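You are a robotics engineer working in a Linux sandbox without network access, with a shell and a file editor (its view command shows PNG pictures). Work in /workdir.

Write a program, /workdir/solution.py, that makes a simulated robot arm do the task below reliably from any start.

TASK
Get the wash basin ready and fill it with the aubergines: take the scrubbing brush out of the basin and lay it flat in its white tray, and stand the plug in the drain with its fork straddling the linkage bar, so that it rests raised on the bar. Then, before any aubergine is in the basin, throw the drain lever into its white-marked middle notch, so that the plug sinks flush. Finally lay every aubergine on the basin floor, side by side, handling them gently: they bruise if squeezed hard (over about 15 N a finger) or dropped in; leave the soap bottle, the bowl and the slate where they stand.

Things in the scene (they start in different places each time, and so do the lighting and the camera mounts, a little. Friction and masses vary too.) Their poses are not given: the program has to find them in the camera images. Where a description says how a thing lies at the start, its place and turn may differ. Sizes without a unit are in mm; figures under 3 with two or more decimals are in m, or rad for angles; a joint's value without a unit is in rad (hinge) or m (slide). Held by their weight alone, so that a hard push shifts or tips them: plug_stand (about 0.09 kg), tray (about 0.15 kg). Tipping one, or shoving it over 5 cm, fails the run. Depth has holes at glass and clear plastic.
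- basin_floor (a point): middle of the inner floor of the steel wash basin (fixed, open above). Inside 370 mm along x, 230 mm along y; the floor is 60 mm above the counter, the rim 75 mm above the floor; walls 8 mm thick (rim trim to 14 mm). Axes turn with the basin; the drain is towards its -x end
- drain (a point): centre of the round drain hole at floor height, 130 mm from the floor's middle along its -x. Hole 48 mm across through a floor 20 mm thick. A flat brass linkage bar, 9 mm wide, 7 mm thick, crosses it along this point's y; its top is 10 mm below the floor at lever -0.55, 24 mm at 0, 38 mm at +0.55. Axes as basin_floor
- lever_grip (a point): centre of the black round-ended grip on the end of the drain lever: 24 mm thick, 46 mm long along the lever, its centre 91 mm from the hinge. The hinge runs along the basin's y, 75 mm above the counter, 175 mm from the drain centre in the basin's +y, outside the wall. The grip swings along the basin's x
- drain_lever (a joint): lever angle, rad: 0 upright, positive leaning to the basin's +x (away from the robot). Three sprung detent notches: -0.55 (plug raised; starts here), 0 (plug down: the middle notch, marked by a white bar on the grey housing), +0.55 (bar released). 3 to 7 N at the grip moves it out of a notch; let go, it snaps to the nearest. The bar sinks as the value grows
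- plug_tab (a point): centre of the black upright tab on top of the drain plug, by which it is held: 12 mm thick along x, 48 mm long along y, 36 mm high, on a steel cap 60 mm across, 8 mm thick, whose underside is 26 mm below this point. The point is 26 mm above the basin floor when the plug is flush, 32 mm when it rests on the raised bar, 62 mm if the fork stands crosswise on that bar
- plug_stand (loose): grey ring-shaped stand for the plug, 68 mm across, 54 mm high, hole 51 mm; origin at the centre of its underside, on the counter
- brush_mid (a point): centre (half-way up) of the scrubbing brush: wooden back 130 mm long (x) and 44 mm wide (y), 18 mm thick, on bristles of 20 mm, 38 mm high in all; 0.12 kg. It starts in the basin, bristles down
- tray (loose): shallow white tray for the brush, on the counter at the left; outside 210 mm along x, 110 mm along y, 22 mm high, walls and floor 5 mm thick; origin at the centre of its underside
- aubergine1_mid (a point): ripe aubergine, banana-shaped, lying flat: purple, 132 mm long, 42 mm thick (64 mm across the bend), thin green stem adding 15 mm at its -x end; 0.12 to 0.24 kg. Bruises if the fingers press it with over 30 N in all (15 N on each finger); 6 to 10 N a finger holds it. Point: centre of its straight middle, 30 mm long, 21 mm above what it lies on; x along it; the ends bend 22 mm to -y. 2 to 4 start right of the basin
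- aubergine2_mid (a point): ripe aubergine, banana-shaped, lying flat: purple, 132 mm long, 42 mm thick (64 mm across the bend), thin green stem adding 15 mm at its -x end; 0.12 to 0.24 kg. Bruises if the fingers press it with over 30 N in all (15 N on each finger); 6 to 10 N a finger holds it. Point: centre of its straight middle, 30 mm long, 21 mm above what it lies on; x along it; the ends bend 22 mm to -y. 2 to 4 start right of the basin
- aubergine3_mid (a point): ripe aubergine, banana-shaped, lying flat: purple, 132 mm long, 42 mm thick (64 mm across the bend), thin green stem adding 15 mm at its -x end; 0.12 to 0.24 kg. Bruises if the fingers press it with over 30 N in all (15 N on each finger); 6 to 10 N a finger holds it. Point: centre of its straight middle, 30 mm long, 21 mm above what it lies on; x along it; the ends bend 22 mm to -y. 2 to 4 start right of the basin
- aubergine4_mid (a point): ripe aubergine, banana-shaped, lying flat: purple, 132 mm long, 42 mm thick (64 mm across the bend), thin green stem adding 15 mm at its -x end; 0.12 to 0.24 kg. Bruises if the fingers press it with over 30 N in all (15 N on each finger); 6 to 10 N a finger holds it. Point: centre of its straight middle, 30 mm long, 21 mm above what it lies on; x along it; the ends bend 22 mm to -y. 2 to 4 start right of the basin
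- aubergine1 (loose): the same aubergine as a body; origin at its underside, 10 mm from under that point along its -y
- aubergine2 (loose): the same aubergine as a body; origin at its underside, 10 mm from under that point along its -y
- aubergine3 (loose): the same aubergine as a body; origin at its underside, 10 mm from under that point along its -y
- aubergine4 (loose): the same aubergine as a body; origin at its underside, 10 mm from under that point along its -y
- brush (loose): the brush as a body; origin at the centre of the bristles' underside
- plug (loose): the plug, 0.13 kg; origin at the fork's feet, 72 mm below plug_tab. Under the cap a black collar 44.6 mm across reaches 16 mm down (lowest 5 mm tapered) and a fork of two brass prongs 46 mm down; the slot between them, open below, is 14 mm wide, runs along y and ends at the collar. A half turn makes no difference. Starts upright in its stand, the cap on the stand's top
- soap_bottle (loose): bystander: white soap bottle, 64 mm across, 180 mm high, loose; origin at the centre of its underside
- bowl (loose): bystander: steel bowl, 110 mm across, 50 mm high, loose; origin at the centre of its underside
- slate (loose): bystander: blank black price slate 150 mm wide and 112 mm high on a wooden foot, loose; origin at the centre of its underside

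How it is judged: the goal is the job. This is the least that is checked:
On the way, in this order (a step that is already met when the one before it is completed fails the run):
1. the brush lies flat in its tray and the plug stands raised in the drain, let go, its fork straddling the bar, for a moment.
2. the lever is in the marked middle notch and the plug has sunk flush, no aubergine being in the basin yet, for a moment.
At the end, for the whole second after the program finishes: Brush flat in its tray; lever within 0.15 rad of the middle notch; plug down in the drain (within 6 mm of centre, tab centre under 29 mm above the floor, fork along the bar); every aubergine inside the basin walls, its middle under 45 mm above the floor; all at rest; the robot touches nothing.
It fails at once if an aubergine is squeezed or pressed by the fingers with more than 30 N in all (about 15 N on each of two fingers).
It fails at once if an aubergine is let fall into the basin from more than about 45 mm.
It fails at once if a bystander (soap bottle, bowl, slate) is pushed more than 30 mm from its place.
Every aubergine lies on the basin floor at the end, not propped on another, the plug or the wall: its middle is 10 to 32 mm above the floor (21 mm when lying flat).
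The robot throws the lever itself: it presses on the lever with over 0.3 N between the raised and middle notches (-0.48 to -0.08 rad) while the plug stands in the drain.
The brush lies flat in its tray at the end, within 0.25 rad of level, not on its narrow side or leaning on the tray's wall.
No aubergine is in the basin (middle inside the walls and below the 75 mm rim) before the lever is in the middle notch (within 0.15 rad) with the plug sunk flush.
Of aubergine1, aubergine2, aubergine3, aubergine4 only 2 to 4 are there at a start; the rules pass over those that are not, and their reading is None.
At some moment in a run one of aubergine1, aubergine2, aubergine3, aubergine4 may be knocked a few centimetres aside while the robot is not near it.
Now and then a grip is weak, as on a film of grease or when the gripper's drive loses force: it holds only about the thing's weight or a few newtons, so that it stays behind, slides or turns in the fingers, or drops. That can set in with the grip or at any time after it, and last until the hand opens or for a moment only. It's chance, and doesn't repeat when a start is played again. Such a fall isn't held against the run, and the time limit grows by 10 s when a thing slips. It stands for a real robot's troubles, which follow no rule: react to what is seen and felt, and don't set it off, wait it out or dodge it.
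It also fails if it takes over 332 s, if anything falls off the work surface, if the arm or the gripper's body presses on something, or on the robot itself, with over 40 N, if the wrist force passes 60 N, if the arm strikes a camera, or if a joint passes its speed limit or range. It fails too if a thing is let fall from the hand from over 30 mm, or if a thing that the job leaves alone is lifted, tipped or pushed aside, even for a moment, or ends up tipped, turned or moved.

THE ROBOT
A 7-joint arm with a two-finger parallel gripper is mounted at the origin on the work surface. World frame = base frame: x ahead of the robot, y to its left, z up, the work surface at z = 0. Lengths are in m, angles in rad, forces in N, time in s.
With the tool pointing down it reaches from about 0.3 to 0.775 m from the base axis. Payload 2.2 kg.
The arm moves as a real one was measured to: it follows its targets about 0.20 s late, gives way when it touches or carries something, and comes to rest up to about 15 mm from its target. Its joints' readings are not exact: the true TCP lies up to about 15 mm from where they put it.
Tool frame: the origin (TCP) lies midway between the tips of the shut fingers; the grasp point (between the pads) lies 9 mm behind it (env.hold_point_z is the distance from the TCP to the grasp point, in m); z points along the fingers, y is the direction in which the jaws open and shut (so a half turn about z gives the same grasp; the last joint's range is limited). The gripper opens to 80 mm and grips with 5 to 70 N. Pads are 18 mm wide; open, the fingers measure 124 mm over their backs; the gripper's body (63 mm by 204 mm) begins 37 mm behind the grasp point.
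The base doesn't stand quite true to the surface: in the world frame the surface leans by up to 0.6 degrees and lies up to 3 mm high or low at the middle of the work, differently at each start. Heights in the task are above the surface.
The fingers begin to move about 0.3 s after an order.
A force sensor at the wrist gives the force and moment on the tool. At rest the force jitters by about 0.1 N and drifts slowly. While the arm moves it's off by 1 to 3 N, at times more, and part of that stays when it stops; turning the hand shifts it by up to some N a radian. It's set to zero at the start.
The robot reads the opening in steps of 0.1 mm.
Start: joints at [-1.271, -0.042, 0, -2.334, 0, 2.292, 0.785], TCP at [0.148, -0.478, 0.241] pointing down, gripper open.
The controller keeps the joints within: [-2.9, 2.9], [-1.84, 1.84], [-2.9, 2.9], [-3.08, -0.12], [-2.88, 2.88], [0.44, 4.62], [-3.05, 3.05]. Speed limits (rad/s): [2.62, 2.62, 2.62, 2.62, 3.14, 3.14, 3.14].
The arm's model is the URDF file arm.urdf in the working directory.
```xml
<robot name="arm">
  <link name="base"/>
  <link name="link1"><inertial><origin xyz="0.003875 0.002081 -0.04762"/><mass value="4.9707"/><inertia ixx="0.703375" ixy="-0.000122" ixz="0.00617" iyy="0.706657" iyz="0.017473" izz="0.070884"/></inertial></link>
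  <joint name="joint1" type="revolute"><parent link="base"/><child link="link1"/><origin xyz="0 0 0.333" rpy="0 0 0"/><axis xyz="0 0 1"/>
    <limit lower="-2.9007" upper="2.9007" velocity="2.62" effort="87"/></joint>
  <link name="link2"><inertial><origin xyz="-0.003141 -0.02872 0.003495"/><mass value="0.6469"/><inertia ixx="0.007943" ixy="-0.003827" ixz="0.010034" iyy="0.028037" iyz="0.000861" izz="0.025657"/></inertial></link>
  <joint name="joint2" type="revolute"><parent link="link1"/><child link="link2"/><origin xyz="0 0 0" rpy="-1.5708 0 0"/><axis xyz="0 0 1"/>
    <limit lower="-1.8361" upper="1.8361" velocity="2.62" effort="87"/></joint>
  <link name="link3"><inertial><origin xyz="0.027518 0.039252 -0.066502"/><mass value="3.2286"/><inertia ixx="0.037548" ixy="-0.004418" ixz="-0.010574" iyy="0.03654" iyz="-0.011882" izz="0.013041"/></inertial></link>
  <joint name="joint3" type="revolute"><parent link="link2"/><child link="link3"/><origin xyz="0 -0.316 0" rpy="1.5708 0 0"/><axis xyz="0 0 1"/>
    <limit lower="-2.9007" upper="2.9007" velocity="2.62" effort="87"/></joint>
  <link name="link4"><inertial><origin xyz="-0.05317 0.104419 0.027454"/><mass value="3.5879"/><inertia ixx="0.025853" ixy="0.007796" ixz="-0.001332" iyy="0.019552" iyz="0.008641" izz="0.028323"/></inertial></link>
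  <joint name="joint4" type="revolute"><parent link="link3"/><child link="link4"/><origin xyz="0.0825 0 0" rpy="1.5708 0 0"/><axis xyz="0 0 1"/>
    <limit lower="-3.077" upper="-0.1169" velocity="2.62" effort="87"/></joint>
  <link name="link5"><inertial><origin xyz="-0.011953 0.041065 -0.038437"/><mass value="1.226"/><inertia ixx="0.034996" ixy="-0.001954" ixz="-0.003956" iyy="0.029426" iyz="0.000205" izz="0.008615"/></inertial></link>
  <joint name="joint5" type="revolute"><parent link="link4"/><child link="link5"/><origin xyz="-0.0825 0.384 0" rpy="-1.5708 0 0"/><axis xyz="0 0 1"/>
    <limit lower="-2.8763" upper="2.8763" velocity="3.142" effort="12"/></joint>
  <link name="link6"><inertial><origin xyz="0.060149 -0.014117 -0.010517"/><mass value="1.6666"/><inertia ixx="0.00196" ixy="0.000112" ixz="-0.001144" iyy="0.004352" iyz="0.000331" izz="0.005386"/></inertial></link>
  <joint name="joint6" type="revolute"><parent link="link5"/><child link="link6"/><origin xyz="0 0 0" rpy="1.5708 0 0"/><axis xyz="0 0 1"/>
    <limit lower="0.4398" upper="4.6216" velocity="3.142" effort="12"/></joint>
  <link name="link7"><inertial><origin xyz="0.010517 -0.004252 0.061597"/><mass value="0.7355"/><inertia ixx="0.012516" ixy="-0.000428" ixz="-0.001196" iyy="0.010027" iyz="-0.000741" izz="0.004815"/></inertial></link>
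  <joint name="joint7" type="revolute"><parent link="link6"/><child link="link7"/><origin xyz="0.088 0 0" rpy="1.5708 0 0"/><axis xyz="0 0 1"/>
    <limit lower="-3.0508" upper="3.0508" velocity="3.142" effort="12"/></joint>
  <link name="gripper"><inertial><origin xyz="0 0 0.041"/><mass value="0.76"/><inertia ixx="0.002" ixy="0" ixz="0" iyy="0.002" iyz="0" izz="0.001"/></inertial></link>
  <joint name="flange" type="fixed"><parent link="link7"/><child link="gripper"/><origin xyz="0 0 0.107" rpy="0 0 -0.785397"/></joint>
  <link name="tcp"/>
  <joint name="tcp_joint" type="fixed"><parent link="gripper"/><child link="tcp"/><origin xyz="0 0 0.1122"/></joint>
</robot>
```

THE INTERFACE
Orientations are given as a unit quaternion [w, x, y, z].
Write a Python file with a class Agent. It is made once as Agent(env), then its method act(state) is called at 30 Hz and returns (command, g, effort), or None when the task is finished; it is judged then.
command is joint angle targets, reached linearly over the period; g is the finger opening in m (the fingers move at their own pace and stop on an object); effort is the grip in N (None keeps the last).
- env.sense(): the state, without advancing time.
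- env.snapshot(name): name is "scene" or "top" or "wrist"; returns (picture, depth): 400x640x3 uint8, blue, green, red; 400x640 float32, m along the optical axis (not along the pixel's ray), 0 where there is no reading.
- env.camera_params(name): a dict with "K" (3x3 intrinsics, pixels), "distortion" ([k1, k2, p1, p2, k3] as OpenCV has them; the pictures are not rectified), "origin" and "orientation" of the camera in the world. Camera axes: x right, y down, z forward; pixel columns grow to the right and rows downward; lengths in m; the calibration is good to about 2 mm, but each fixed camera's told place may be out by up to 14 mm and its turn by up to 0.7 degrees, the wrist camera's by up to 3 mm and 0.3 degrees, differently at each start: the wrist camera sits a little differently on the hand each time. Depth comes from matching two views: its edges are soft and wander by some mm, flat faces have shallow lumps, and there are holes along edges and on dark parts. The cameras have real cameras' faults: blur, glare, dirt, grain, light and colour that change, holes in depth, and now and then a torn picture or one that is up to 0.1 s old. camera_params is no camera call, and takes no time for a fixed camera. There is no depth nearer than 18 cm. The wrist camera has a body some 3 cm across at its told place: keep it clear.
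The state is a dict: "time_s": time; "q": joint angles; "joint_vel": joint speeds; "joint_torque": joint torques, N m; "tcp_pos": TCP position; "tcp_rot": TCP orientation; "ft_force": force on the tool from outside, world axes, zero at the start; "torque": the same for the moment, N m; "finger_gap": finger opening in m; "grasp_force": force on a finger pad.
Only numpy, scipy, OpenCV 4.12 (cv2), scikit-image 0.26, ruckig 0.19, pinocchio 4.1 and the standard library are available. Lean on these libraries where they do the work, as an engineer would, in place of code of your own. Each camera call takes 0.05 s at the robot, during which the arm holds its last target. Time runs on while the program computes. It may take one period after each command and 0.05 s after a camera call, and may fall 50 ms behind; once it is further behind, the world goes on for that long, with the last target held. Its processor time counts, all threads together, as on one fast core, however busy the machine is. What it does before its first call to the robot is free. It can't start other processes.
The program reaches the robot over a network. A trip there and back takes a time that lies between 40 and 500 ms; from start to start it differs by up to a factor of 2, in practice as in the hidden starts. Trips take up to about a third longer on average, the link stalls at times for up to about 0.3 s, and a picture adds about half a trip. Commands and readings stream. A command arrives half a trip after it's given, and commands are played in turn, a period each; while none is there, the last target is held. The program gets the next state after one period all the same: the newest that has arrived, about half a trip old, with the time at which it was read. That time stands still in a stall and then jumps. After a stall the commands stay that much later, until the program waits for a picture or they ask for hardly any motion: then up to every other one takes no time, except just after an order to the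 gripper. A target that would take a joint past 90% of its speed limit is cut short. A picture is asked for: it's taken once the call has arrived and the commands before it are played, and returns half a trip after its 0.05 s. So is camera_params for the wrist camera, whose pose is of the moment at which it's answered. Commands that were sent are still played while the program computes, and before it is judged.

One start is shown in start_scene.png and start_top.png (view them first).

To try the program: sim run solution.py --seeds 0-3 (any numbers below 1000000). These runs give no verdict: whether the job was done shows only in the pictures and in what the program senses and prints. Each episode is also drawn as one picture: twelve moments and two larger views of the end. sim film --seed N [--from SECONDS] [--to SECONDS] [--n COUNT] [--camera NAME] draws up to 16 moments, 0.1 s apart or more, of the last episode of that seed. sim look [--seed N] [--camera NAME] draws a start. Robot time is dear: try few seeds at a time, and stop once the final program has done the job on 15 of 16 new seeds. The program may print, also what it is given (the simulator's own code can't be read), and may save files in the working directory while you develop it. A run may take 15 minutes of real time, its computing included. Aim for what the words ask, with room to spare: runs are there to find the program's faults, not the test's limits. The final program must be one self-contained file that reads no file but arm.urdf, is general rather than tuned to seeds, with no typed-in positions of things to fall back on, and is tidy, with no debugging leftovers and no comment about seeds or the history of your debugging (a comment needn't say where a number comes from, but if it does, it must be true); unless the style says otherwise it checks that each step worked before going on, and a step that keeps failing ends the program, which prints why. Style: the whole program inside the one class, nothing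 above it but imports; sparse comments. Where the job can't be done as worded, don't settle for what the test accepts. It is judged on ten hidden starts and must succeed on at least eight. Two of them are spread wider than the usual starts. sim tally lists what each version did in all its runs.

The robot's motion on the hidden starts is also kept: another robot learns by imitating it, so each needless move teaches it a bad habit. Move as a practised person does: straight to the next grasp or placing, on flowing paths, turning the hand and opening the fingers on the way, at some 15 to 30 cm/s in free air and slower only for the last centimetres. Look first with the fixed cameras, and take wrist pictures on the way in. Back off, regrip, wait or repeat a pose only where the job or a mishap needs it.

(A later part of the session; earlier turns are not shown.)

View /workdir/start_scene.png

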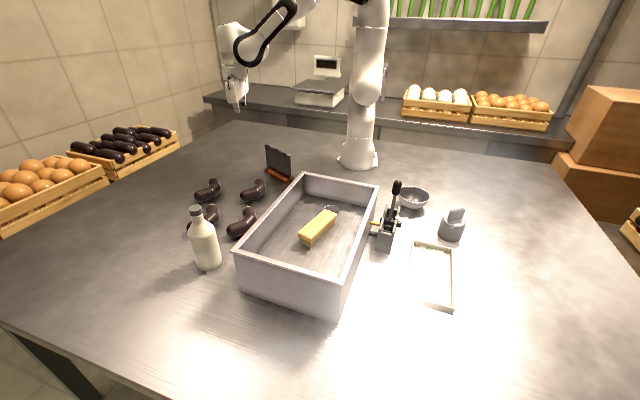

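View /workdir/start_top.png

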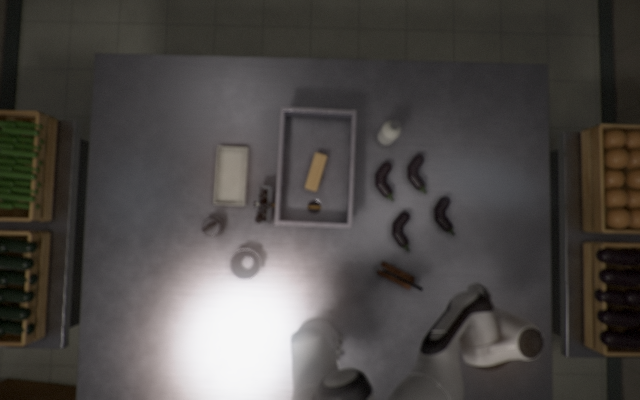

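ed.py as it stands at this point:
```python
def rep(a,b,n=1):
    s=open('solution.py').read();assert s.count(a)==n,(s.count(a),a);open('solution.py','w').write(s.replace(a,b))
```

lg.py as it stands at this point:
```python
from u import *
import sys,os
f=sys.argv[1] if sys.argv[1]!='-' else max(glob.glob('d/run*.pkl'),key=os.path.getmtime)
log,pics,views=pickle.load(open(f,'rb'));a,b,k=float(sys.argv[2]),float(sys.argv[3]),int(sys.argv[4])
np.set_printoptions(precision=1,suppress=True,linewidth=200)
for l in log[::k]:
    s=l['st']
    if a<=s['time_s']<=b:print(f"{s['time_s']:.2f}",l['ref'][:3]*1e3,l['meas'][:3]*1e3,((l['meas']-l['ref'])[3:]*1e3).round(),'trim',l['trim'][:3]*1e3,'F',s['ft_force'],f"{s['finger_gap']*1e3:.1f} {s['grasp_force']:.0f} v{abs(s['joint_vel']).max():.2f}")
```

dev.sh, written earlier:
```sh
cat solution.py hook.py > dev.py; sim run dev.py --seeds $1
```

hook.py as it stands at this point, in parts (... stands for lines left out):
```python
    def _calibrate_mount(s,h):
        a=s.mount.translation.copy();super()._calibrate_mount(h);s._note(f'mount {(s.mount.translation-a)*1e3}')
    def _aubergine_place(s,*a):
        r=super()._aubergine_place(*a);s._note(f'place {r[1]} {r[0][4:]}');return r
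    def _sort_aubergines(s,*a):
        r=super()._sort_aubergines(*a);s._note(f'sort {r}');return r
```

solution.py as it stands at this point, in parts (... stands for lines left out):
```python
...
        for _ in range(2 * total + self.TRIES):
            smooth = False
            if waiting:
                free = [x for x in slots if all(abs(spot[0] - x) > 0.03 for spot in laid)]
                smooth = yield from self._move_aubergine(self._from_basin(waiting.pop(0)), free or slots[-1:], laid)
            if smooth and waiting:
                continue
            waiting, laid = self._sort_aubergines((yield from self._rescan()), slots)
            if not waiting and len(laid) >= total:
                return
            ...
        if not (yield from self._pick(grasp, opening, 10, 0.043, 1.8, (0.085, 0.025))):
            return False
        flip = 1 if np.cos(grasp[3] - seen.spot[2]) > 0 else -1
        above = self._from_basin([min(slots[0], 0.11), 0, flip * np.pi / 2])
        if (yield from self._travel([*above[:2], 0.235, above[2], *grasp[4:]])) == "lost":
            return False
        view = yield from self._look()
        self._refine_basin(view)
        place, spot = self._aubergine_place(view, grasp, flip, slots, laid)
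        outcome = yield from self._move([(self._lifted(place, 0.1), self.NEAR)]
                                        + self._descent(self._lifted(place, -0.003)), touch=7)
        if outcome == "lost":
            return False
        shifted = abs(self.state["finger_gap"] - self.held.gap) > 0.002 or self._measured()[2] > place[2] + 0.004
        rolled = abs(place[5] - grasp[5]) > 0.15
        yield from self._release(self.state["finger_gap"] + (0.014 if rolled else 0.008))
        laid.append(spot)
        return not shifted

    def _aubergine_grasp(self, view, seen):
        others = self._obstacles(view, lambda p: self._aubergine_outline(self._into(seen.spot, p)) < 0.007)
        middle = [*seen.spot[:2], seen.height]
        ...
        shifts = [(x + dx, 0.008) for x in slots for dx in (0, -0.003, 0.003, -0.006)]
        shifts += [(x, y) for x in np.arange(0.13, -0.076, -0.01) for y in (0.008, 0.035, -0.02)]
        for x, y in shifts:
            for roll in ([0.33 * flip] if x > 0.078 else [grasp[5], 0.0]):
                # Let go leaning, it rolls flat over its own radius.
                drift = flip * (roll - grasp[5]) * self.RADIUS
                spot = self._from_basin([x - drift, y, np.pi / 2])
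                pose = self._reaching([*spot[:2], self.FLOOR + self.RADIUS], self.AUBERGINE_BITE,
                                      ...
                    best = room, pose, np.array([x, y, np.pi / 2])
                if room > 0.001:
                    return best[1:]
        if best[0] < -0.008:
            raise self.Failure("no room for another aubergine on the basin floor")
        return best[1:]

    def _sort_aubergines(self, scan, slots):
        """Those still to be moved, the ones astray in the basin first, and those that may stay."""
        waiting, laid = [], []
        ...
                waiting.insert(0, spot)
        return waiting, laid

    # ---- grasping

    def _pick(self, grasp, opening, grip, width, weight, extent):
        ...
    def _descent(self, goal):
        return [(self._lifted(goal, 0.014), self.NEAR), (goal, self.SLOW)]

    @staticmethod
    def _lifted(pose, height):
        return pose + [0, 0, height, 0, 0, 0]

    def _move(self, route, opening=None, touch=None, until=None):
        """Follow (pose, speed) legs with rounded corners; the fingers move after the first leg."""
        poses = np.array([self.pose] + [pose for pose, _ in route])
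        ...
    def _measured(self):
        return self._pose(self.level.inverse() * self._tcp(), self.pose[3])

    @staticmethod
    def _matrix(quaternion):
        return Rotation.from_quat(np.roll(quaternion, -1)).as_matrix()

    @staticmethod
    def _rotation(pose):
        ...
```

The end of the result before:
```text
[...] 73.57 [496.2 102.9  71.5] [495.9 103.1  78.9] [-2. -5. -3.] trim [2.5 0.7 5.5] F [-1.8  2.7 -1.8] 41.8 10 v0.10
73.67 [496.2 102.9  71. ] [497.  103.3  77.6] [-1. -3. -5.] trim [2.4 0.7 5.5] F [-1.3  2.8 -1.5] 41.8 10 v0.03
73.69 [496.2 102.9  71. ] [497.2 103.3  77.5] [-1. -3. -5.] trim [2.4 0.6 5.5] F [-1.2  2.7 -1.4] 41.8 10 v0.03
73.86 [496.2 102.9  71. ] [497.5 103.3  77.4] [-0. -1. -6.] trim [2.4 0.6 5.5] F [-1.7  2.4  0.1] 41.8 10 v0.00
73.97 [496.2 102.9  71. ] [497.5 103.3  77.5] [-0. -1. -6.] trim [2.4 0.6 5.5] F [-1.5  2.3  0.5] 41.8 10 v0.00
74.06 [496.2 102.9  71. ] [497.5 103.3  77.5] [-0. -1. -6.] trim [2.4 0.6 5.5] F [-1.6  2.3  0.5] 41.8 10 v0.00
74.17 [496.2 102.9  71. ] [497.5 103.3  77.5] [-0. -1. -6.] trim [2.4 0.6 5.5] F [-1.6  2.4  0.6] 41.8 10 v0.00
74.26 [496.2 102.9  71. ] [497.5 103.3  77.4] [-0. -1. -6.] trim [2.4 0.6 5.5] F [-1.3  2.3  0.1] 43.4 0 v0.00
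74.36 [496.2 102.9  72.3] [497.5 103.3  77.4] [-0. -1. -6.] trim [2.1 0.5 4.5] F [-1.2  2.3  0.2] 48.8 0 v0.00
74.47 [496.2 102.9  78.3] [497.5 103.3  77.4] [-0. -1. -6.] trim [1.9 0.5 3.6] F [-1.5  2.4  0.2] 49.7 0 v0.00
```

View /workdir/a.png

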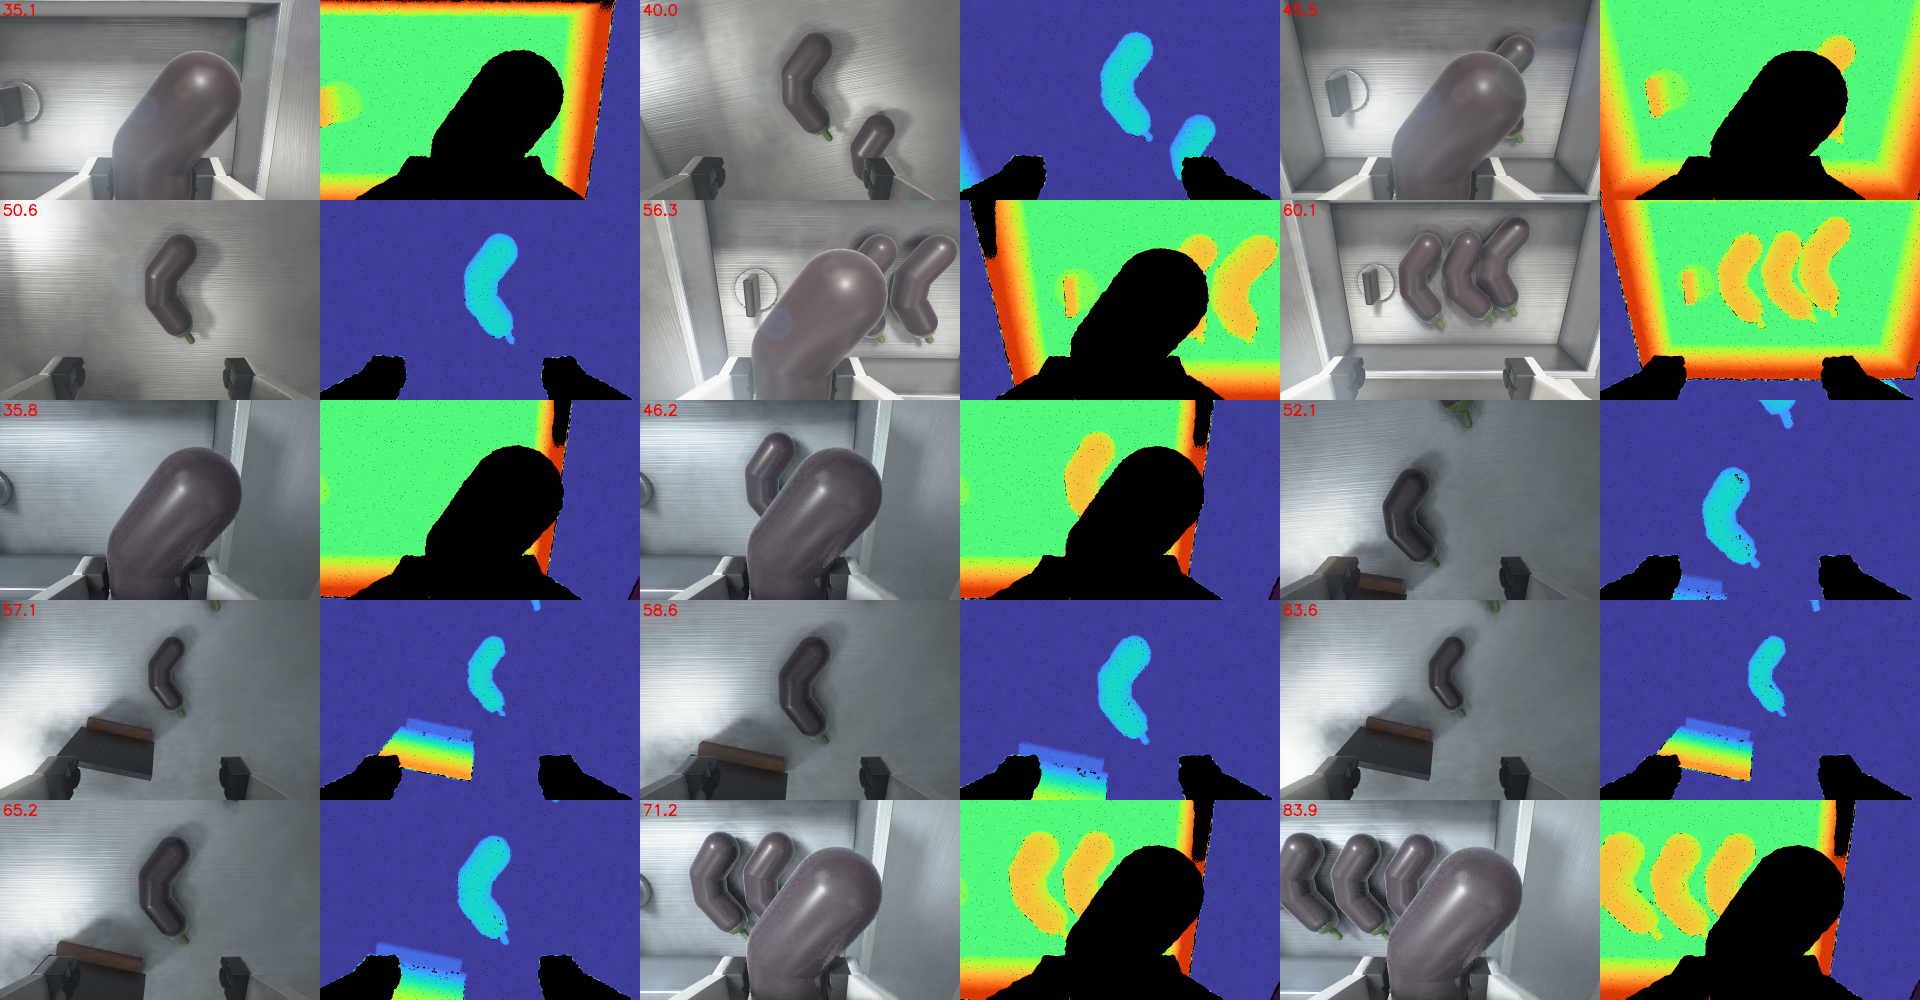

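```bash
cd /workdir; cat > e3.py <<'E'
from ed import rep
rep("[0.33 * flip] if x > 0.078","[-0.33 * flip] if x > 0.078")
rep("drift = flip * (roll - grasp[5]) * self.RADIUS","drift = flip * (grasp[5] - roll) * self.RADIUS")
rep('''        if best[0] < -0.008:
            raise self.Failure("no room for another aubergine on the basin floor")
        return best[1:]
''','''        return best[1:] if best[0] > -0.005 else (None, None)

    def _check_row(self, view, laid):
        """Where the laid aubergines are now; the one in the hand hides part of them."""
        local = self._into(self.basin, view.points)
        local = local[(self._box(local, *self.BASIN_HALF) < -0.008) & (np.hypot(local[:, 0] - self.DRAIN_X, local[:, 1]) > 0.035)]
        outside = np.min([np.ones(len(local))] + [self._aubergine_outline(self._into(spot, local)) for spot in laid], axis=0)
        height = local[:, 2] - self.FLOOR
        if np.sum((height > 0.03) & (outside > 0.007) | (height < 0.004) & (outside < -0.012)) < 80:
            return laid
        self._note("the aubergines in the basin have moved")
        points = np.vstack([view.points, self._fixed_points("scene")])
        found = [self._to_basin(seen.spot) for seen in self._find_aubergines(points[self._support(points) > 0])]
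        return found if len(found) >= len(laid) else laid
''')
rep('''                free = [x for x in slots if all(abs(spot[0] - x) > 0.03 for spot in laid)]
                smooth = yield from self._move_aubergine(self._from_basin(waiting.pop(0)), free or slots[-1:], laid)
''','''                smooth = yield from self._move_aubergine(self._from_basin(waiting.pop(0)), slots, laid)
''')
rep("self._sort_aubergines((yield from self._rescan()), slots)","self._sort_aubergines((yield from self._rescan()), slots, laid)")
rep('''        above = self._from_basin([min(slots[0], 0.11), 0, flip * np.pi / 2])
''','''        above = self._from_basin([min(self._free(slots, laid)[0], 0.11), 0, flip * np.pi / 2])
''')
rep('''        place, spot = self._aubergine_place(view, grasp, flip, slots, laid)
        outcome =''','''        laid[:] = self._check_row(view, laid)
        place, spot = self._aubergine_place(view, grasp, flip, self._free(slots, laid), laid)
        if place is None:
            self._note("no room in the basin until the row is put in order")
            if (yield from self._move(self._route(self._lifted(grasp, 0.1)) + self._descent(self._lifted(grasp, -0.005)), touch=5)) != "lost":
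                yield from self._release(opening)
            return False
        outcome =''')
rep("self._measured()[2] > place[2] + 0.004","self._measured()[2] > place[2] + 0.008")
rep('''    def _aubergine_grasp(''','''    @staticmethod
    def _free(slots, laid):
        return [x for x in slots if all(abs(spot[0] - x) > 0.03 for spot in laid)] or slots[-1:]

    def _aubergine_grasp(''')
s=open('solution.py').read();a=s.index('    def _sort_aubergines');b=s.index('    # ---- grasping')
open('solution.py','w').write(s[:a]+'''    def _sort_aubergines(self, scan, slots, known):
        """Those still to be moved, the ones astray in the basin first, and those that may stay."""
        found = self._find_aubergines(scan.points)
        waiting = [self._to_basin(seen.spot) for seen in found if not self._support(seen.spot)]
        laid, row_matters = [], bool(waiting)
        for rough in (seen for seen in found if self._support(seen.spot)):
            seen = self._fit_aubergine(scan.view.points, rough.spot) or rough
            spot = self._to_basin(seen.spot)
            if seen is rough:
                spot = next((old for old in known if np.hypot(*(old - spot)[:2]) < 0.018), spot)
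            flat = seen.height < self.FLOOR + self.RADIUS + 0.006 and seen.slope < 0.15
            in_row = np.sin(spot[2]) > 0.96 and min(abs(spot[0] - x) for x in slots) < 0.012
            tidy = in_row if row_matters else abs(np.sin(spot[2])) > 0.8
            if flat and (tidy or self._aubergine_grasp(scan.view, seen)[2] < 0.002):
                laid.append(spot)
            else:
                waiting.insert(0, spot)
        return waiting, laid

'''+s[b:])
E
python3 e3.py; sed -i "s/place {r\[1\]} {r\[0\]\[4:\]}/place {r[1]} {r[0]}/" hook.py; sh dev.sh 1,4 | grep -v -e room -e tab -e mount
```

```text
seed 1: ran (75.03 s, 0.44 s of it while the program computed)
  peaks (forces smoothed over 0.04 s; joint_speed as a share of its limit): {'wrist_N': 10.32, 'joint_speed': 0.56}
  printed:
      6.7 s: pick True err [-0.4  0.1  0.5 -0.3  0.2  0.6] gap 44.7 F 29.5
      9.7 s: release err [ 1.2  0.8  6.7  1.5 -1.1  1. ] gap 44.7 dF [-0.9 -0.6  3.1]
     14.9 s: pick True err [-0.3 -0.1  1.4 -0.8 -0.9  1.1] gap 11.6 F 44.9
     17.9 s: drain [-0.1304  0.0021  0.    ]
     20.8 s: release err [ 0.3  0.3  1.8 -0.5  0.9 -0.5] gap 11.6 dF [-0.9  0.   1.5]
     27.9 s: lever -0.01
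     32.6 s: pick True err [ 0.5 -0.3  1.4  0.4 -1.2 -0.1] gap 41.8 F 9.5
     35.8 s: place [0.131  0.008  1.5708] [ 0.6979  0.1221  0.0744  1.6658  0.     -0.33  ]
     37.6 s: release err [ 1.3  0.   5.2  0.4  0.3 -5.7] gap 41.8 dF [-0.1  0.5  1.1]
     43.5 s: pick True err [ 0.4 -0.4  1.7  0.2 -0.6 -1.2] gap 41.8 F 9.3
     46.3 s: place [0.064  0.008  1.5708] [0.6358 0.1156 0.074  1.6657 0.     0.    ]
     48.0 s: release err [ 0.7 -0.   4.5  0.7 -1.  -3.2] gap 41.8 dF [ 0.1 -0.2  1.4]
     54.5 s: pick True err [ 0.1 -0.2  1.4  0.5 -0.1 -0.9] gap 41.8 F 9.3
     57.8 s: place [-0.003   0.008   1.5708] [0.5693 0.1088 0.074  1.666  0.     0.    ]
     59.5 s: release err [ 0.9 -0.   3.9  0.5  0.4 -3.1] gap 41.8 dF [ 0.3 -0.5 -0.2]
     65.9 s: pick True err [-0.  -0.2  0.9  1.8  0.9 -1.6] gap 41.8 F 9.9
     69.3 s: place [-0.07    0.008   1.5708] [0.5029 0.1017 0.074  1.6659 0.     0.    ]
     71.0 s: release err [ 0.6  0.3  3.4 -0.7 -1.6 -2.9] gap 41.8 dF [ 0.1 -0.   0.2]
     73.1 s: sort ([], [array([-0.0676,  0.0067,  1.5744]), array([-0.0006,  0.006 ,  1.5833]), array([0.0662, 0.0066, 1.5741]), array([0.1336, 0.0062, 1.5821])])
    Done.
    d/run222654712.pkl
seed 4: ran (83.7 s, 0.5 s of it while the program computed)
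  peaks (forces smoothed over 0.04 s; joint_speed as a share of its limit): {'wrist_N': 9.4, 'joint_speed': 0.58}
  printed:
      6.7 s: pick True err [ 0.  -0.1  0.8 -1.1  0.3 -0.8] gap 45.2 F 29.3
      7.2 s: it slipped from the fingers
      7.7 s: move lost
      7.7 s: the brush is not in its tray yet
     12.3 s: pick True err [-0.2 -0.5  1.3 -0.4  0.7 -2.3] gap 45.4 F 29.2
     15.4 s: move touched
     15.4 s: release err [ 2.1  0.6 12.2 -7.7 -3.4  3.5] gap 45.3 dF [-1.5 -1.2  6.2]
     20.3 s: pick True err [-0.5 -0.   1.1  0.2 -2.1  2.2] gap 11.6 F 45.0
     23.1 s: drain [-0.13    0.0017  0.    ]
     25.9 s: release err [ 0.5  0.2  2.6 -0.5  0.5 -0.9] gap 11.6 dF [-2.4  0.2  4.9]
     32.9 s: lever -0.07
     37.3 s: pick True err [ 0.1 -0.2  1.3  0.1  0.9 -0.8] gap 41.7 F 11.5
     40.2 s: place [0.131  0.008  1.5708] [ 0.7815 -0.0047  0.0744  1.4584 -0.12   -0.33  ]
     42.1 s: release err [ 0.3 -1.1  6.9 -4.  -1.1 -9.1] gap 41.7 dF [-0.7  0.3  3.4]
     48.3 s: pick True err [ 0.3 -0.2  2.3  0.3 -0.7 -0.3] gap 42.1 F 8.5
     48.8 s: it slipped from the fingers
     49.3 s: move lost
     50.6 s: sort ([array([-0.1972, -0.4001,  0.1223]), array([-0.0177, -0.372 , -0.0024]), array([-0.2195, -0.2854,  0.0196])], [array([0.131 , 0.008 , 1.5708])])
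     50.6 s: 1 of 4 aubergines lie in the basin, 3 found elsewhere
     54.7 s: pick True err [ 0.1 -0.3  1.5  0.2  0.3 -1.2] gap 41.8 F 10.5
     58.1 s: place [0.064  0.008  1.5708] [0.723  0.0009 0.074  1.4584 0.     0.    ]
     59.8 s: release err [ 0.7 -0.1  4.7  1.6 -2.2 -2.9] gap 41.8 dF [-0.1  0.1  1.2]
     65.4 s: pick True err [ 0.3  0.2  1.6 -2.2 -1.4  1.8] gap 41.8 F 10.7
     68.1 s: place [-0.003   0.008   1.5708] [0.6561 0.0077 0.074  1.4581 0.     0.    ]
     69.8 s: release err [ 0.6 -0.1  4.6  1.  -1.2 -2.9] gap 41.8 dF [-0.3 -0.   0.8]
     75.5 s: pick True err [ 0.2 -0.2  1.9  0.2 -0.8 -0.5] gap 41.8 F 10.5
     78.2 s: place [-0.07    0.008   1.5708] [0.5894 0.0152 0.074  1.4574 0.     0.    ]
     79.9 s: release err [ 1.  -0.2  5.   0.3 -0.7 -4.4] gap 41.8 dF [-0.5 -0.1  2.1]
     81.9 s: sort ([], [array([-0.0672,  0.0065,  1.579 ]), array([-0.0005,  0.0064,  1.5702]), array([0.0674, 0.0064, 1.5826]), array([0.1329, 0.0054, 1.5528])])
    Done.
    d/run222672361.pkl
seed 1 drawn, picture: /workdir/pics/film_22_1.png
seed 4 drawn, picture: /workdir/pics/film_22_4.png
2 run
```

View /workdir/pics/film_22_4.png

```bash
cd /workdir; python3 lg.py d/run222672361.pkl 6.6 7.3 1;echo; python3 lg.py d/run222672361.pkl 48.2 48.9 1; echo; python3 lg.py d/run222672361.pkl 41.5 43 2;echo; python3 lg.py d/run222672361.pkl 29.3 31.5 4; sim tally
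```

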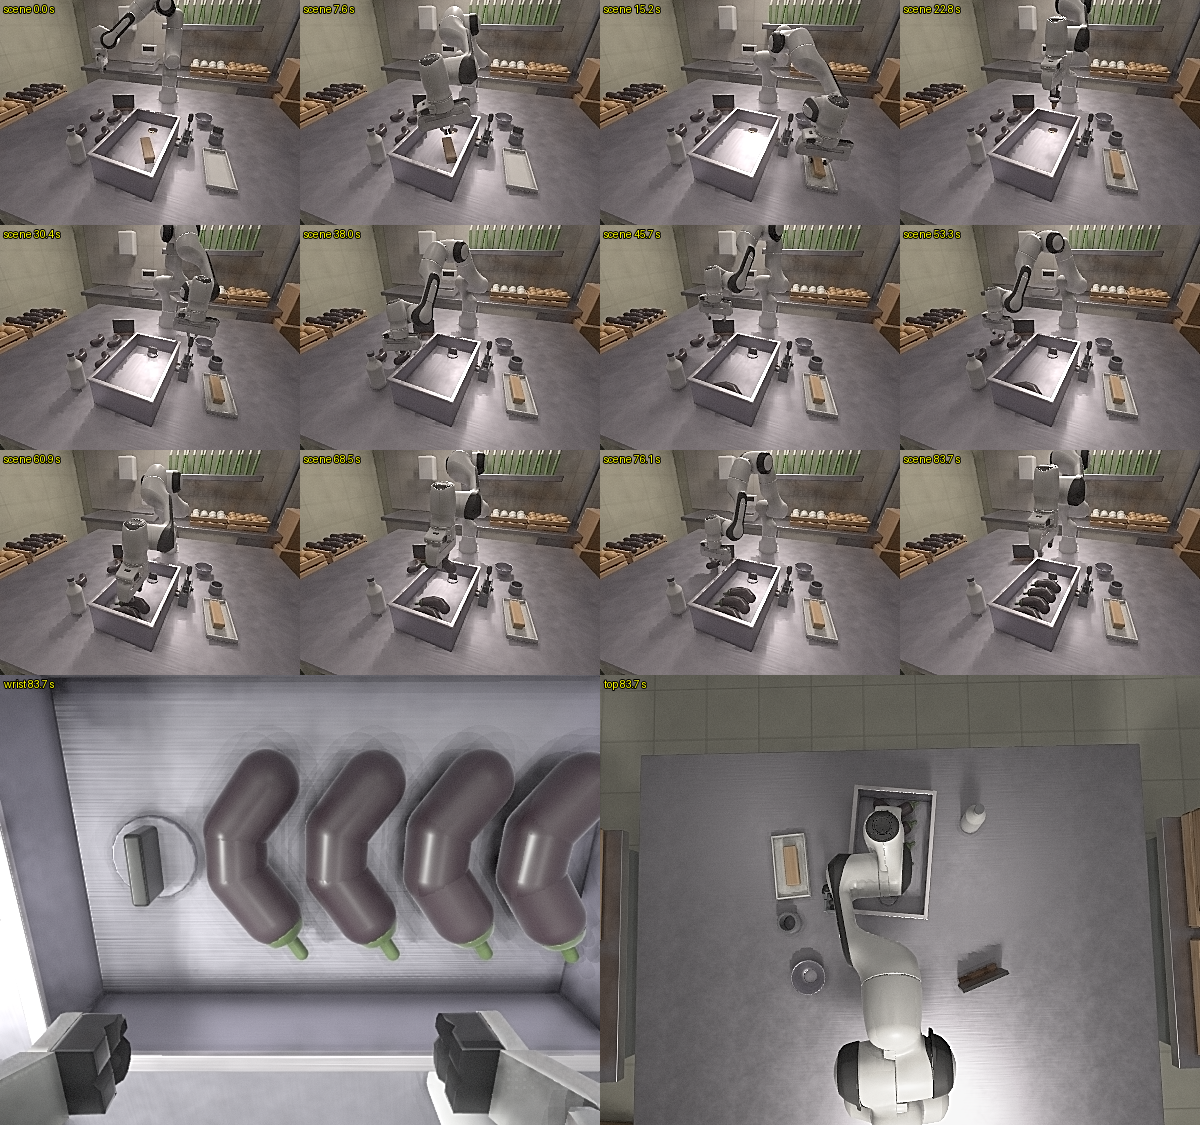

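```text
6.61 [695.9  39.3  85.2] [695.9  39.2  86. ] [-1.  0. -1.] trim [2.4 1.4 2.8] F [ 1.6 -0.  -0.2] 45.2 29 v0.00
6.63 [695.9  39.3  85.2] [695.9  39.2  86. ] [-1.  0. -1.] trim [2.4 1.4 2.8] F [ 1.7 -0.5 -0.4] 45.2 29 v0.00
6.67 [695.9  39.3  85.3] [695.9  39.2  86. ] [-1.  0. -1.] trim [2.4 1.4 2.7] F [ 1.9 -0.4 -0.5] 45.2 29 v0.00
6.71 [695.9  39.3  85.6] [695.9  39.2  86. ] [-1.  0. -1.] trim [2.4 1.4 2.7] F [ 1.5 -0.5 -0.3] 45.2 29 v0.00
6.74 [695.9  39.3  86.2] [696.   39.2  86. ] [-1.  0. -1.] trim [2.4 1.4 2.6] F [ 3.  -1.7  2.3] 44.1 22 v0.04
6.78 [695.9  39.3  87.3] [696.2  39.1  86.2] [-1. -0. -1.] trim [2.4 1.4 2.6] F [ 2.   0.2 -0.6] 44.0 9 v0.03
6.81 [695.9  39.3  88.8] [696.1  39.1  86.2] [-1. -0. -1.] trim [2.3 1.4 2.6] F [ 1.7 -0.1 -0.1] 44.0 7 v0.00
6.84 [695.9  39.3  90.9] [696.1  39.1  86.2] [-1. -0. -1.] trim [2.3 1.4 2.6] F [ 2.  -0.3 -0.5] 44.0 7 v0.00
6.88 [695.9  39.3  93.4] [696.2  39.1  86.2] [-1. -0. -1.] trim [2.3 1.4 2.6] F [ 2.2 -0.3 -0.6] 44.0 7 v0.00
6.91 [695.9  39.3  96.5] [696.2  39.1  86.4] [-1. -0. -1.] trim [2.3 1.4 2.6] F [ 1.7 -0.  -1.1] 44.0 7 v0.01
6.94 [695.9  39.3 100.1] [696.4  39.1  86.8] [-1. -1. -2.] trim [2.3 1.5 2.6] F [ 1.7  0.1 -0.9] 44.0 7 v0.03
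6.97 [695.9  39.3 104.3] [696.6  39.   87.7] [-2. -2. -2.] trim [2.2 1.5 2.6] F [ 2.2 -0.6 -1.4] 44.0 7 v0.05
7.01 [695.9  39.3 108.9] [696.9  39.   89.1] [-2. -3. -2.] trim [2.2 1.5 2.6] F [ 2.3 -0.3 -1.5] 44.0 7 v0.08
7.04 [695.9  39.3 113.9] [697.2  39.   91.1] [-2. -4. -3.] trim [2.1 1.5 2.6] F [ 1.9 -0.3 -1.5] 44.0 7 v0.11
7.08 [695.9  39.3 119.3] [697.4  38.9  93.7] [-3. -4. -3.] trim [2.  1.5 2.6] F [ 1.5 -0.6 -1.5] 44.0 7 v0.14
7.11 [695.9  39.3 124.9] [697.7  38.9  96.9] [-3. -5. -3.] trim [1.9 1.6 2.6] F [ 1.5 -0.4 -2. ] 43.8 7 v0.17
7.14 [695.9  39.3 130.5] [697.8  38.9 100.7] [-3. -5. -3.] trim [1.8 1.6 2.6] F [ 2.4 -0.8 -1.9] 42.7 1 v0.20
7.17 [695.9  39.3 136.1] [698.   38.8 105.2] [-4. -5. -3.] trim [1.8 1.6 2.6] F [ 1.6 -0.4 -1. ] 36.0 0 v0.24
7.21 [695.9  39.3 141.4] [698.1  38.8 110.3] [-4. -6. -4.] trim [1.7 1.6 2.5] F [ 1.8 -0.8 -0.9] 29.4 0 v0.26
7.24 [695.9  39.3 146.5] [698.2  38.8 115.8] [-4. -6. -4.] trim [1.6 1.6 2.5] F [ 1.5 -0.2 -0.9] 22.7 0 v0.28
7.28 [695.9  39.3 151.1] [698.2  38.7 121.7] [-4. -6. -4.] trim [1.5 1.7 2.5] F [ 1.8 -0.3 -0.1] 16.0 0 v0.29

48.20 [ 405.9 -257.    14. ] [ 406.3 -257.2   16.3] [ 0. -1. -0.] trim [ 1.7 -0.3  3.7] F [ 0.4 -0.2  1. ] 42.1 9 v0.02
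48.23 [ 405.9 -257.    14. ] [ 406.3 -257.2   16.3] [ 0. -1. -0.] trim [ 1.7 -0.3  3.7] F [ 1.3 -0.   0.5] 42.1 9 v0.01
48.27 [ 405.9 -257.    14. ] [ 406.3 -257.2   16.3] [ 0. -1. -0.] trim [ 1.7 -0.3  3.7] F [ 1.4 -0.5  0.3] 42.1 9 v0.00
48.30 [ 405.9 -257.    14.1] [ 406.3 -257.2   16.3] [ 0. -1. -0.] trim [ 1.7 -0.3  3.5] F [ 1.5 -0.6  0.1] 42.1 8 v0.00
48.33 [ 405.9 -257.    14.4] [ 406.3 -257.2   16.3] [ 0. -1. -0.] trim [ 1.7 -0.2  3.4] F [ 1.3 -0.3  0.5] 42.1 8 v0.00
48.37 [ 405.9 -257.    15. ] [ 406.2 -257.2   16.3] [ 0. -1. -0.] trim [ 1.7 -0.2  3.2] F [ 1.5 -0.6  0.5] 41.7 10 v0.02
48.40 [ 405.9 -257.    16.1] [ 406.2 -257.2   16.3] [ 0. -1. -0.] trim [ 1.6 -0.2  3.1] F [ 0.7 -0.5  0.3] 41.8 10 v0.01
48.43 [ 405.9 -257.    17.6] [ 406.2 -257.2   16.3] [ 0. -1. -0.] trim [ 1.6 -0.2  3. ] F [ 1.1 -0.2  0. ] 41.8 10 v0.00
48.47 [ 405.9 -257.    19.7] [ 406.2 -257.2   16.3] [ 0. -1. -0.] trim [ 1.6 -0.2  3. ] F [ 1.2 -0.4 -0.1] 41.8 10 v0.00
48.50 [ 405.9 -257.    22.2] [ 406.2 -257.2   16.3] [ 0. -1. -0.] trim [ 1.6 -0.2  3. ] F [ 1.1 -0.7 -0.1] 41.8 10 v0.00
48.52 [ 405.9 -257.    25.3] [ 406.3 -257.2   16.4] [ 0. -1. -0.] trim [ 1.5 -0.2  3. ] F [ 0.7 -0.4 -1.3] 41.8 10 v0.01
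48.57 [ 405.9 -257.    28.9] [ 406.5 -257.3   16.8] [ 0. -2. -1.] trim [ 1.5 -0.2  3. ] F [ 1.  -0.4 -1.7] 41.7 10 v0.04
48.59 [ 405.9 -257.    33.1] [ 406.8 -257.4   17.4] [ 0. -3. -1.] trim [ 1.5 -0.1  3. ] F [ 1.  -0.4 -1.7] 41.7 10 v0.07
48.63 [ 405.9 -257.    37.7] [ 407.1 -257.5   18.9] [ 0. -4. -1.] trim [ 1.4 -0.1  3. ] F [ 0.6 -0.  -1.9] 41.7 10 v0.13
48.67 [ 405.9 -257.    42.7] [ 407.3 -257.6   20.8] [-0. -5. -0.] trim [ 1.3 -0.1  3. ] F [ 0.7  0.3 -1.5] 41.7 10 v0.19
48.70 [ 405.9 -257.    48.1] [ 407.6 -257.7   23.4] [-1. -7.  0.] trim [ 1.2 -0.1  3. ] F [ 0.4 -0.4 -0.1] 41.2 10 v0.25
48.73 [ 405.9 -257.    53.7] [ 407.9 -257.8   26.8] [-2. -8.  1.] trim [ 1.1 -0.   3. ] F [0.3 0.2 1.9] 39.8 10 v0.32
48.77 [ 405.9 -257.    59.3] [ 408.6 -257.9   31.2] [ -2. -11.   1.] trim [1. 0. 3.] F [0.7 0.4 7.1] 35.8 11 v0.41
48.79 [ 405.9 -257.    64.9] [ 409.5 -258.    35.3] [ -2. -13.   2.] trim [0.9 0.1 3. ] F [ 2.1 -0.8 -0.1] 30.8 0 v0.45
48.83 [ 405.9 -257.    70.3] [ 410.3 -258.    42.3] [ -2. -16.   2.] trim [0.7 0.1 3. ] F [ 2.  -0.6  0.3] 22.6 0 v0.48
48.87 [ 405.9 -257.    75.3] [ 410.6 -258.1   48.1] [ -2. -16.   3.] trim [0.5 0.2 3. ] F [ 2.1 -0.6 -0.7] 15.9 0 v0.49
48.90 [ 405.9 -257.    79.9] [ 410.7 -258.1   53.8] [ -2. -17.   3.] trim [0.3 0.2 3. ] F [ 1.5 -0.4  0.3] 9.3 0 v0.50

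41.54 [781.5  -4.7  88.8] [777.1  -4.9 127.4] [-2.  3.  2.] trim [-1.1  0.7  1.8] F [ 1.7  0.7 -0.3] 41.7 11 v0.28
41.61 [781.5  -4.7  83.3] [776.7  -5.  116.6] [-3.  2.  1.] trim [-0.6  0.7  1.8] F [ 1.4  1.5 -2.1] 41.7 11 v0.28
41.67 [781.5  -4.7  79.4] [776.4  -5.  107.4] [-5.  2.  1.] trim [-0.1  0.7  1.8] F [ 0.6  1.5 -1.2] 41.7 11 v0.27
41.74 [781.5  -4.7  76.6] [776.3  -5.   96.8] [-5.  1.  1.] trim [0.5 0.8 1.9] F [ 1.2  2.4 -1.5] 41.7 11 v0.25
41.81 [781.5  -4.7  74.6] [776.5  -5.   89.2] [-6.  0.  1.] trim [1.1 0.8 1.9] F [ 1.3  1.6 -1.8] 41.7 11 v0.21
41.88 [781.5  -4.7  73.1] [777.   -5.1  83.3] [-6. -0.  0.] trim [1.7 0.9 1.9] F [ 1.5  0.9 -1.3] 41.7 11 v0.17
41.94 [781.5  -4.7  72.1] [777.6  -5.2  79.1] [-5. -0. -0.] trim [2.3 0.9 1.9] F [ 1.6  0.6 -1.7] 41.7 11 v0.13
42.01 [781.5  -4.7  71.6] [779.4  -5.4  78.3] [-5. -1. -5.] trim [2.6 1.  1.9] F [1.3 1.  1.3] 41.7 11 v0.09
42.08 [781.5  -4.7  71.4] [780.7  -5.6  78.3] [-4. -1. -7.] trim [2.7 1.2 1.9] F [1.  0.8 0.9] 41.7 11 v0.07
42.14 [781.5  -4.7  71.4] [781.8  -5.7  78.3] [-4. -1. -9.] trim [2.7 1.2 1.9] F [1.4 0.9 2. ] 41.7 11 v0.06
42.21 [781.5  -4.7  71.4] [782.6  -5.8  78.3] [ -4.  -1. -10.] trim [2.7 1.2 1.9] F [1.2 0.4 2.1] 41.7 11 v0.05
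42.27 [781.5  -4.7  71.4] [783.3  -5.8  78.3] [ -4.  -1. -12.] trim [2.7 1.2 1.9] F [1.4 0.5 2.3] 41.7 11 v0.03
42.34 [781.5  -4.7  71.4] [783.6  -5.8  78.3] [ -4.  -1. -12.] trim [2.7 1.2 1.9] F [1.4 0.6 2. ] 41.7 11 v0.02
42.41 [781.5  -4.7  71.4] [783.6  -5.8  78.2] [ -4.  -1. -11.] trim [2.7 1.2 1.9] F [1.9 0.6 1.7] 41.7 11 v0.00
42.48 [781.5  -4.7  71.4] [783.6  -5.8  78.2] [ -4.  -1. -11.] trim [2.7 1.2 1.9] F [1.5 0.7 3.2] 41.7 11 v0.00
42.54 [781.5  -4.7  71.4] [783.6  -5.8  78.2] [ -4.  -1. -11.] trim [2.7 1.2 1.9] F [1.8 0.7 3. ] 41.7 11 v0.00
42.61 [781.5  -4.7  71.4] [783.6  -5.8  78.2] [ -4.  -1. -11.] trim [2.7 1.2 1.9] F [1.6 0.4 3.1] 41.7 11 v0.00
42.67 [781.5  -4.7  71.4] [783.5  -5.8  77.8] [ -4.  -1. -11.] trim [2.7 1.2 1.9] F [1.8 0.7 0.9] 44.5 0 v0.02
42.74 [781.5  -4.7  71.4] [783.   -5.7  76.3] [-4. -1. -9.] trim [2.7 1.2 1.9] F [2.5 0.7 0.7] 50.2 1 v0.03
42.81 [781.5  -4.7  72. ] [784.1  -5.8  77. ] [ -4.  -2. -13.] trim [2.5 1.4 1.2] F [3.4 0.4 2.4] 54.4 0 v0.02
42.88 [781.5  -4.7  74.1] [784.1  -5.8  77. ] [ -4.  -2. -13.] trim [2.1 1.5 0.6] F [4.3 0.6 3.1] 55.4 1 v0.01
42.94 [781.5  -4.7  78.8] [784.2  -5.8  77.1] [ -4.  -2. -13.] trim [1.8 1.7 0.1] F [4.2 0.4 2.8] 55.6 1 v0.00

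29.35 [449.8 198.6 184.5] [451.3 191.3 207.8] [57.  4. -3.] trim [0.5 0.2 3.1] F [ 0.2 -0.3  0.7] 0.5 0 v0.96
29.48 [450.7 198.8 165.5] [447.9 197.8 192.2] [-1.  3. -6.] trim [0.9 0.2 2.9] F [1.6 0.5 0.8] 0.5 0 v0.39
29.62 [454.3 198.4 153.9] [447.9 198.2 171.1] [-7.  2. -7.] trim [1.3 0.2 3. ] F [ 0.5  0.6 -0.7] 0.5 0 v0.40
29.75 [460.3 197.7 150.1] [451.2 197.3 156. ] [-5.  0. -5.] trim [1.7 0.5 3. ] F [ 1.  -1.1 -0.7] 0.5 0 v0.24
29.88 [467.6 196.9 150.1] [457.2 197.2 150.3] [-4. -2. -3.] trim [2.  0.7 3.2] F [ 1.2 -0.8  0.2] 0.5 0 v0.15
30.02 [474.6 196.1 151.2] [465.3 197.5 150.8] [-2. -6.  0.] trim [2.  0.8 3.2] F [ 1.1 -0.6  0.9] 0.5 0 v0.17
30.14 [481.2 195.3 153.6] [472.2 197.1 151.7] [-0. -7.  1.] trim [2.  0.6 2.9] F [ 0.6 -0.4  0.1] 0.5 0 v0.16
30.28 [487.6 194.6 157. ] [474.1 196.8 152.8] [ 3.  4. -6.] trim [2.  0.6 2.9] F [-4.9  0.   1. ] 0.5 3 v0.14
30.42 [494.  193.9 160.6] [474.7 196.6 153.4] [  6.  14. -11.] trim [2.  0.6 2.9] F [-6.8  0.5 -1.3] 0.5 4 v0.13
30.55 [501.  193.1 163.3] [476.2 196.4 154.5] [  8.  21. -16.] trim [2.  0.6 2.9] F [-8.6  0.1  0.1] 0.5 5 v0.11
30.68 [509.2 192.2 164.7] [483.7 195.5 159. ] [  7.  17. -15.] trim [2.  0.6 2.9] F [-5.8 -0.1  2. ] 0.5 3 v0.21
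30.82 [517.4 191.3 165. ] [496.9 194.1 165.3] [ 6.  5. -9.] trim [2.  0.6 2.9] F [-2.1 -0.3  3.6] 0.5 2 v0.27
30.95 [522.8 190.7 165. ] [510.4 192.6 169.2] [ 4. -4. -4.] trim [2.  0.5 2.3] F [1.  0.3 1.6] 0.5 1 v0.25
31.08 [525.  190.4 165. ] [520.3 190.9 168.3] [ 3. -7. -2.] trim [2.1 0.4 1.3] F [ 1.8 -0.1 -0. ] 0.5 0 v0.16
31.22 [525.1 190.4 165. ] [524.7 189.7 164.5] [ 1. -4. -3.] trim [2.1 0.5 1. ] F [ 1.8 -0.6  0.1] 0.5 0 v0.09
31.35 [525.1 190.4 166.3] [525.4 189.9 162.5] [ 1. -2. -4.] trim [2.  0.6 1.5] F [ 1.  -0.9 -0.7] 0.5 0 v0.01
31.48 [525.1 190.3 175.6] [525.5 189.9 162.8] [ 1. -2. -4.] trim [1.9 0.7 2.1] F [ 1.2 -0.6 -0.3] 0.5 0 v0.02
version 1, cap.py: 2 runs, on seeds 0-1; peak wrist force 0 N, highest fall 0 mm, largest shift of a thing to be left alone 0 mm
version 2, cap.py: 10 runs, on seeds 2-11; peak wrist force 0 N, highest fall 0 mm, largest shift of a thing to be left alone 0 mm
version 3, exp1.py: 1 runs, on seeds 0; peak wrist force 3 N, highest fall 0 mm, largest shift of a thing to be left alone 0 mm
version 4, dev.py: 1 runs, on seeds 0; peak wrist force 20 N, highest fall 1 mm, largest shift of a thing to be left alone 0 mm
version 5, dev.py: 3 runs, on seeds 1-3; peak wrist force 20 N, highest fall 0 mm, largest shift of a thing to be left alone 1 mm
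version 6, dev.py: 3 runs, on seeds 1-2,4; peak wrist force 11 N, highest fall 0 mm, largest shift of a thing to be left alone 0 mm
version 7, dev.py: 2 runs, on seeds 1,4; peak wrist force 10 N, highest fall 0 mm, largest shift of a thing to be left alone 0 mm
The program as it stands hasn't run.
```

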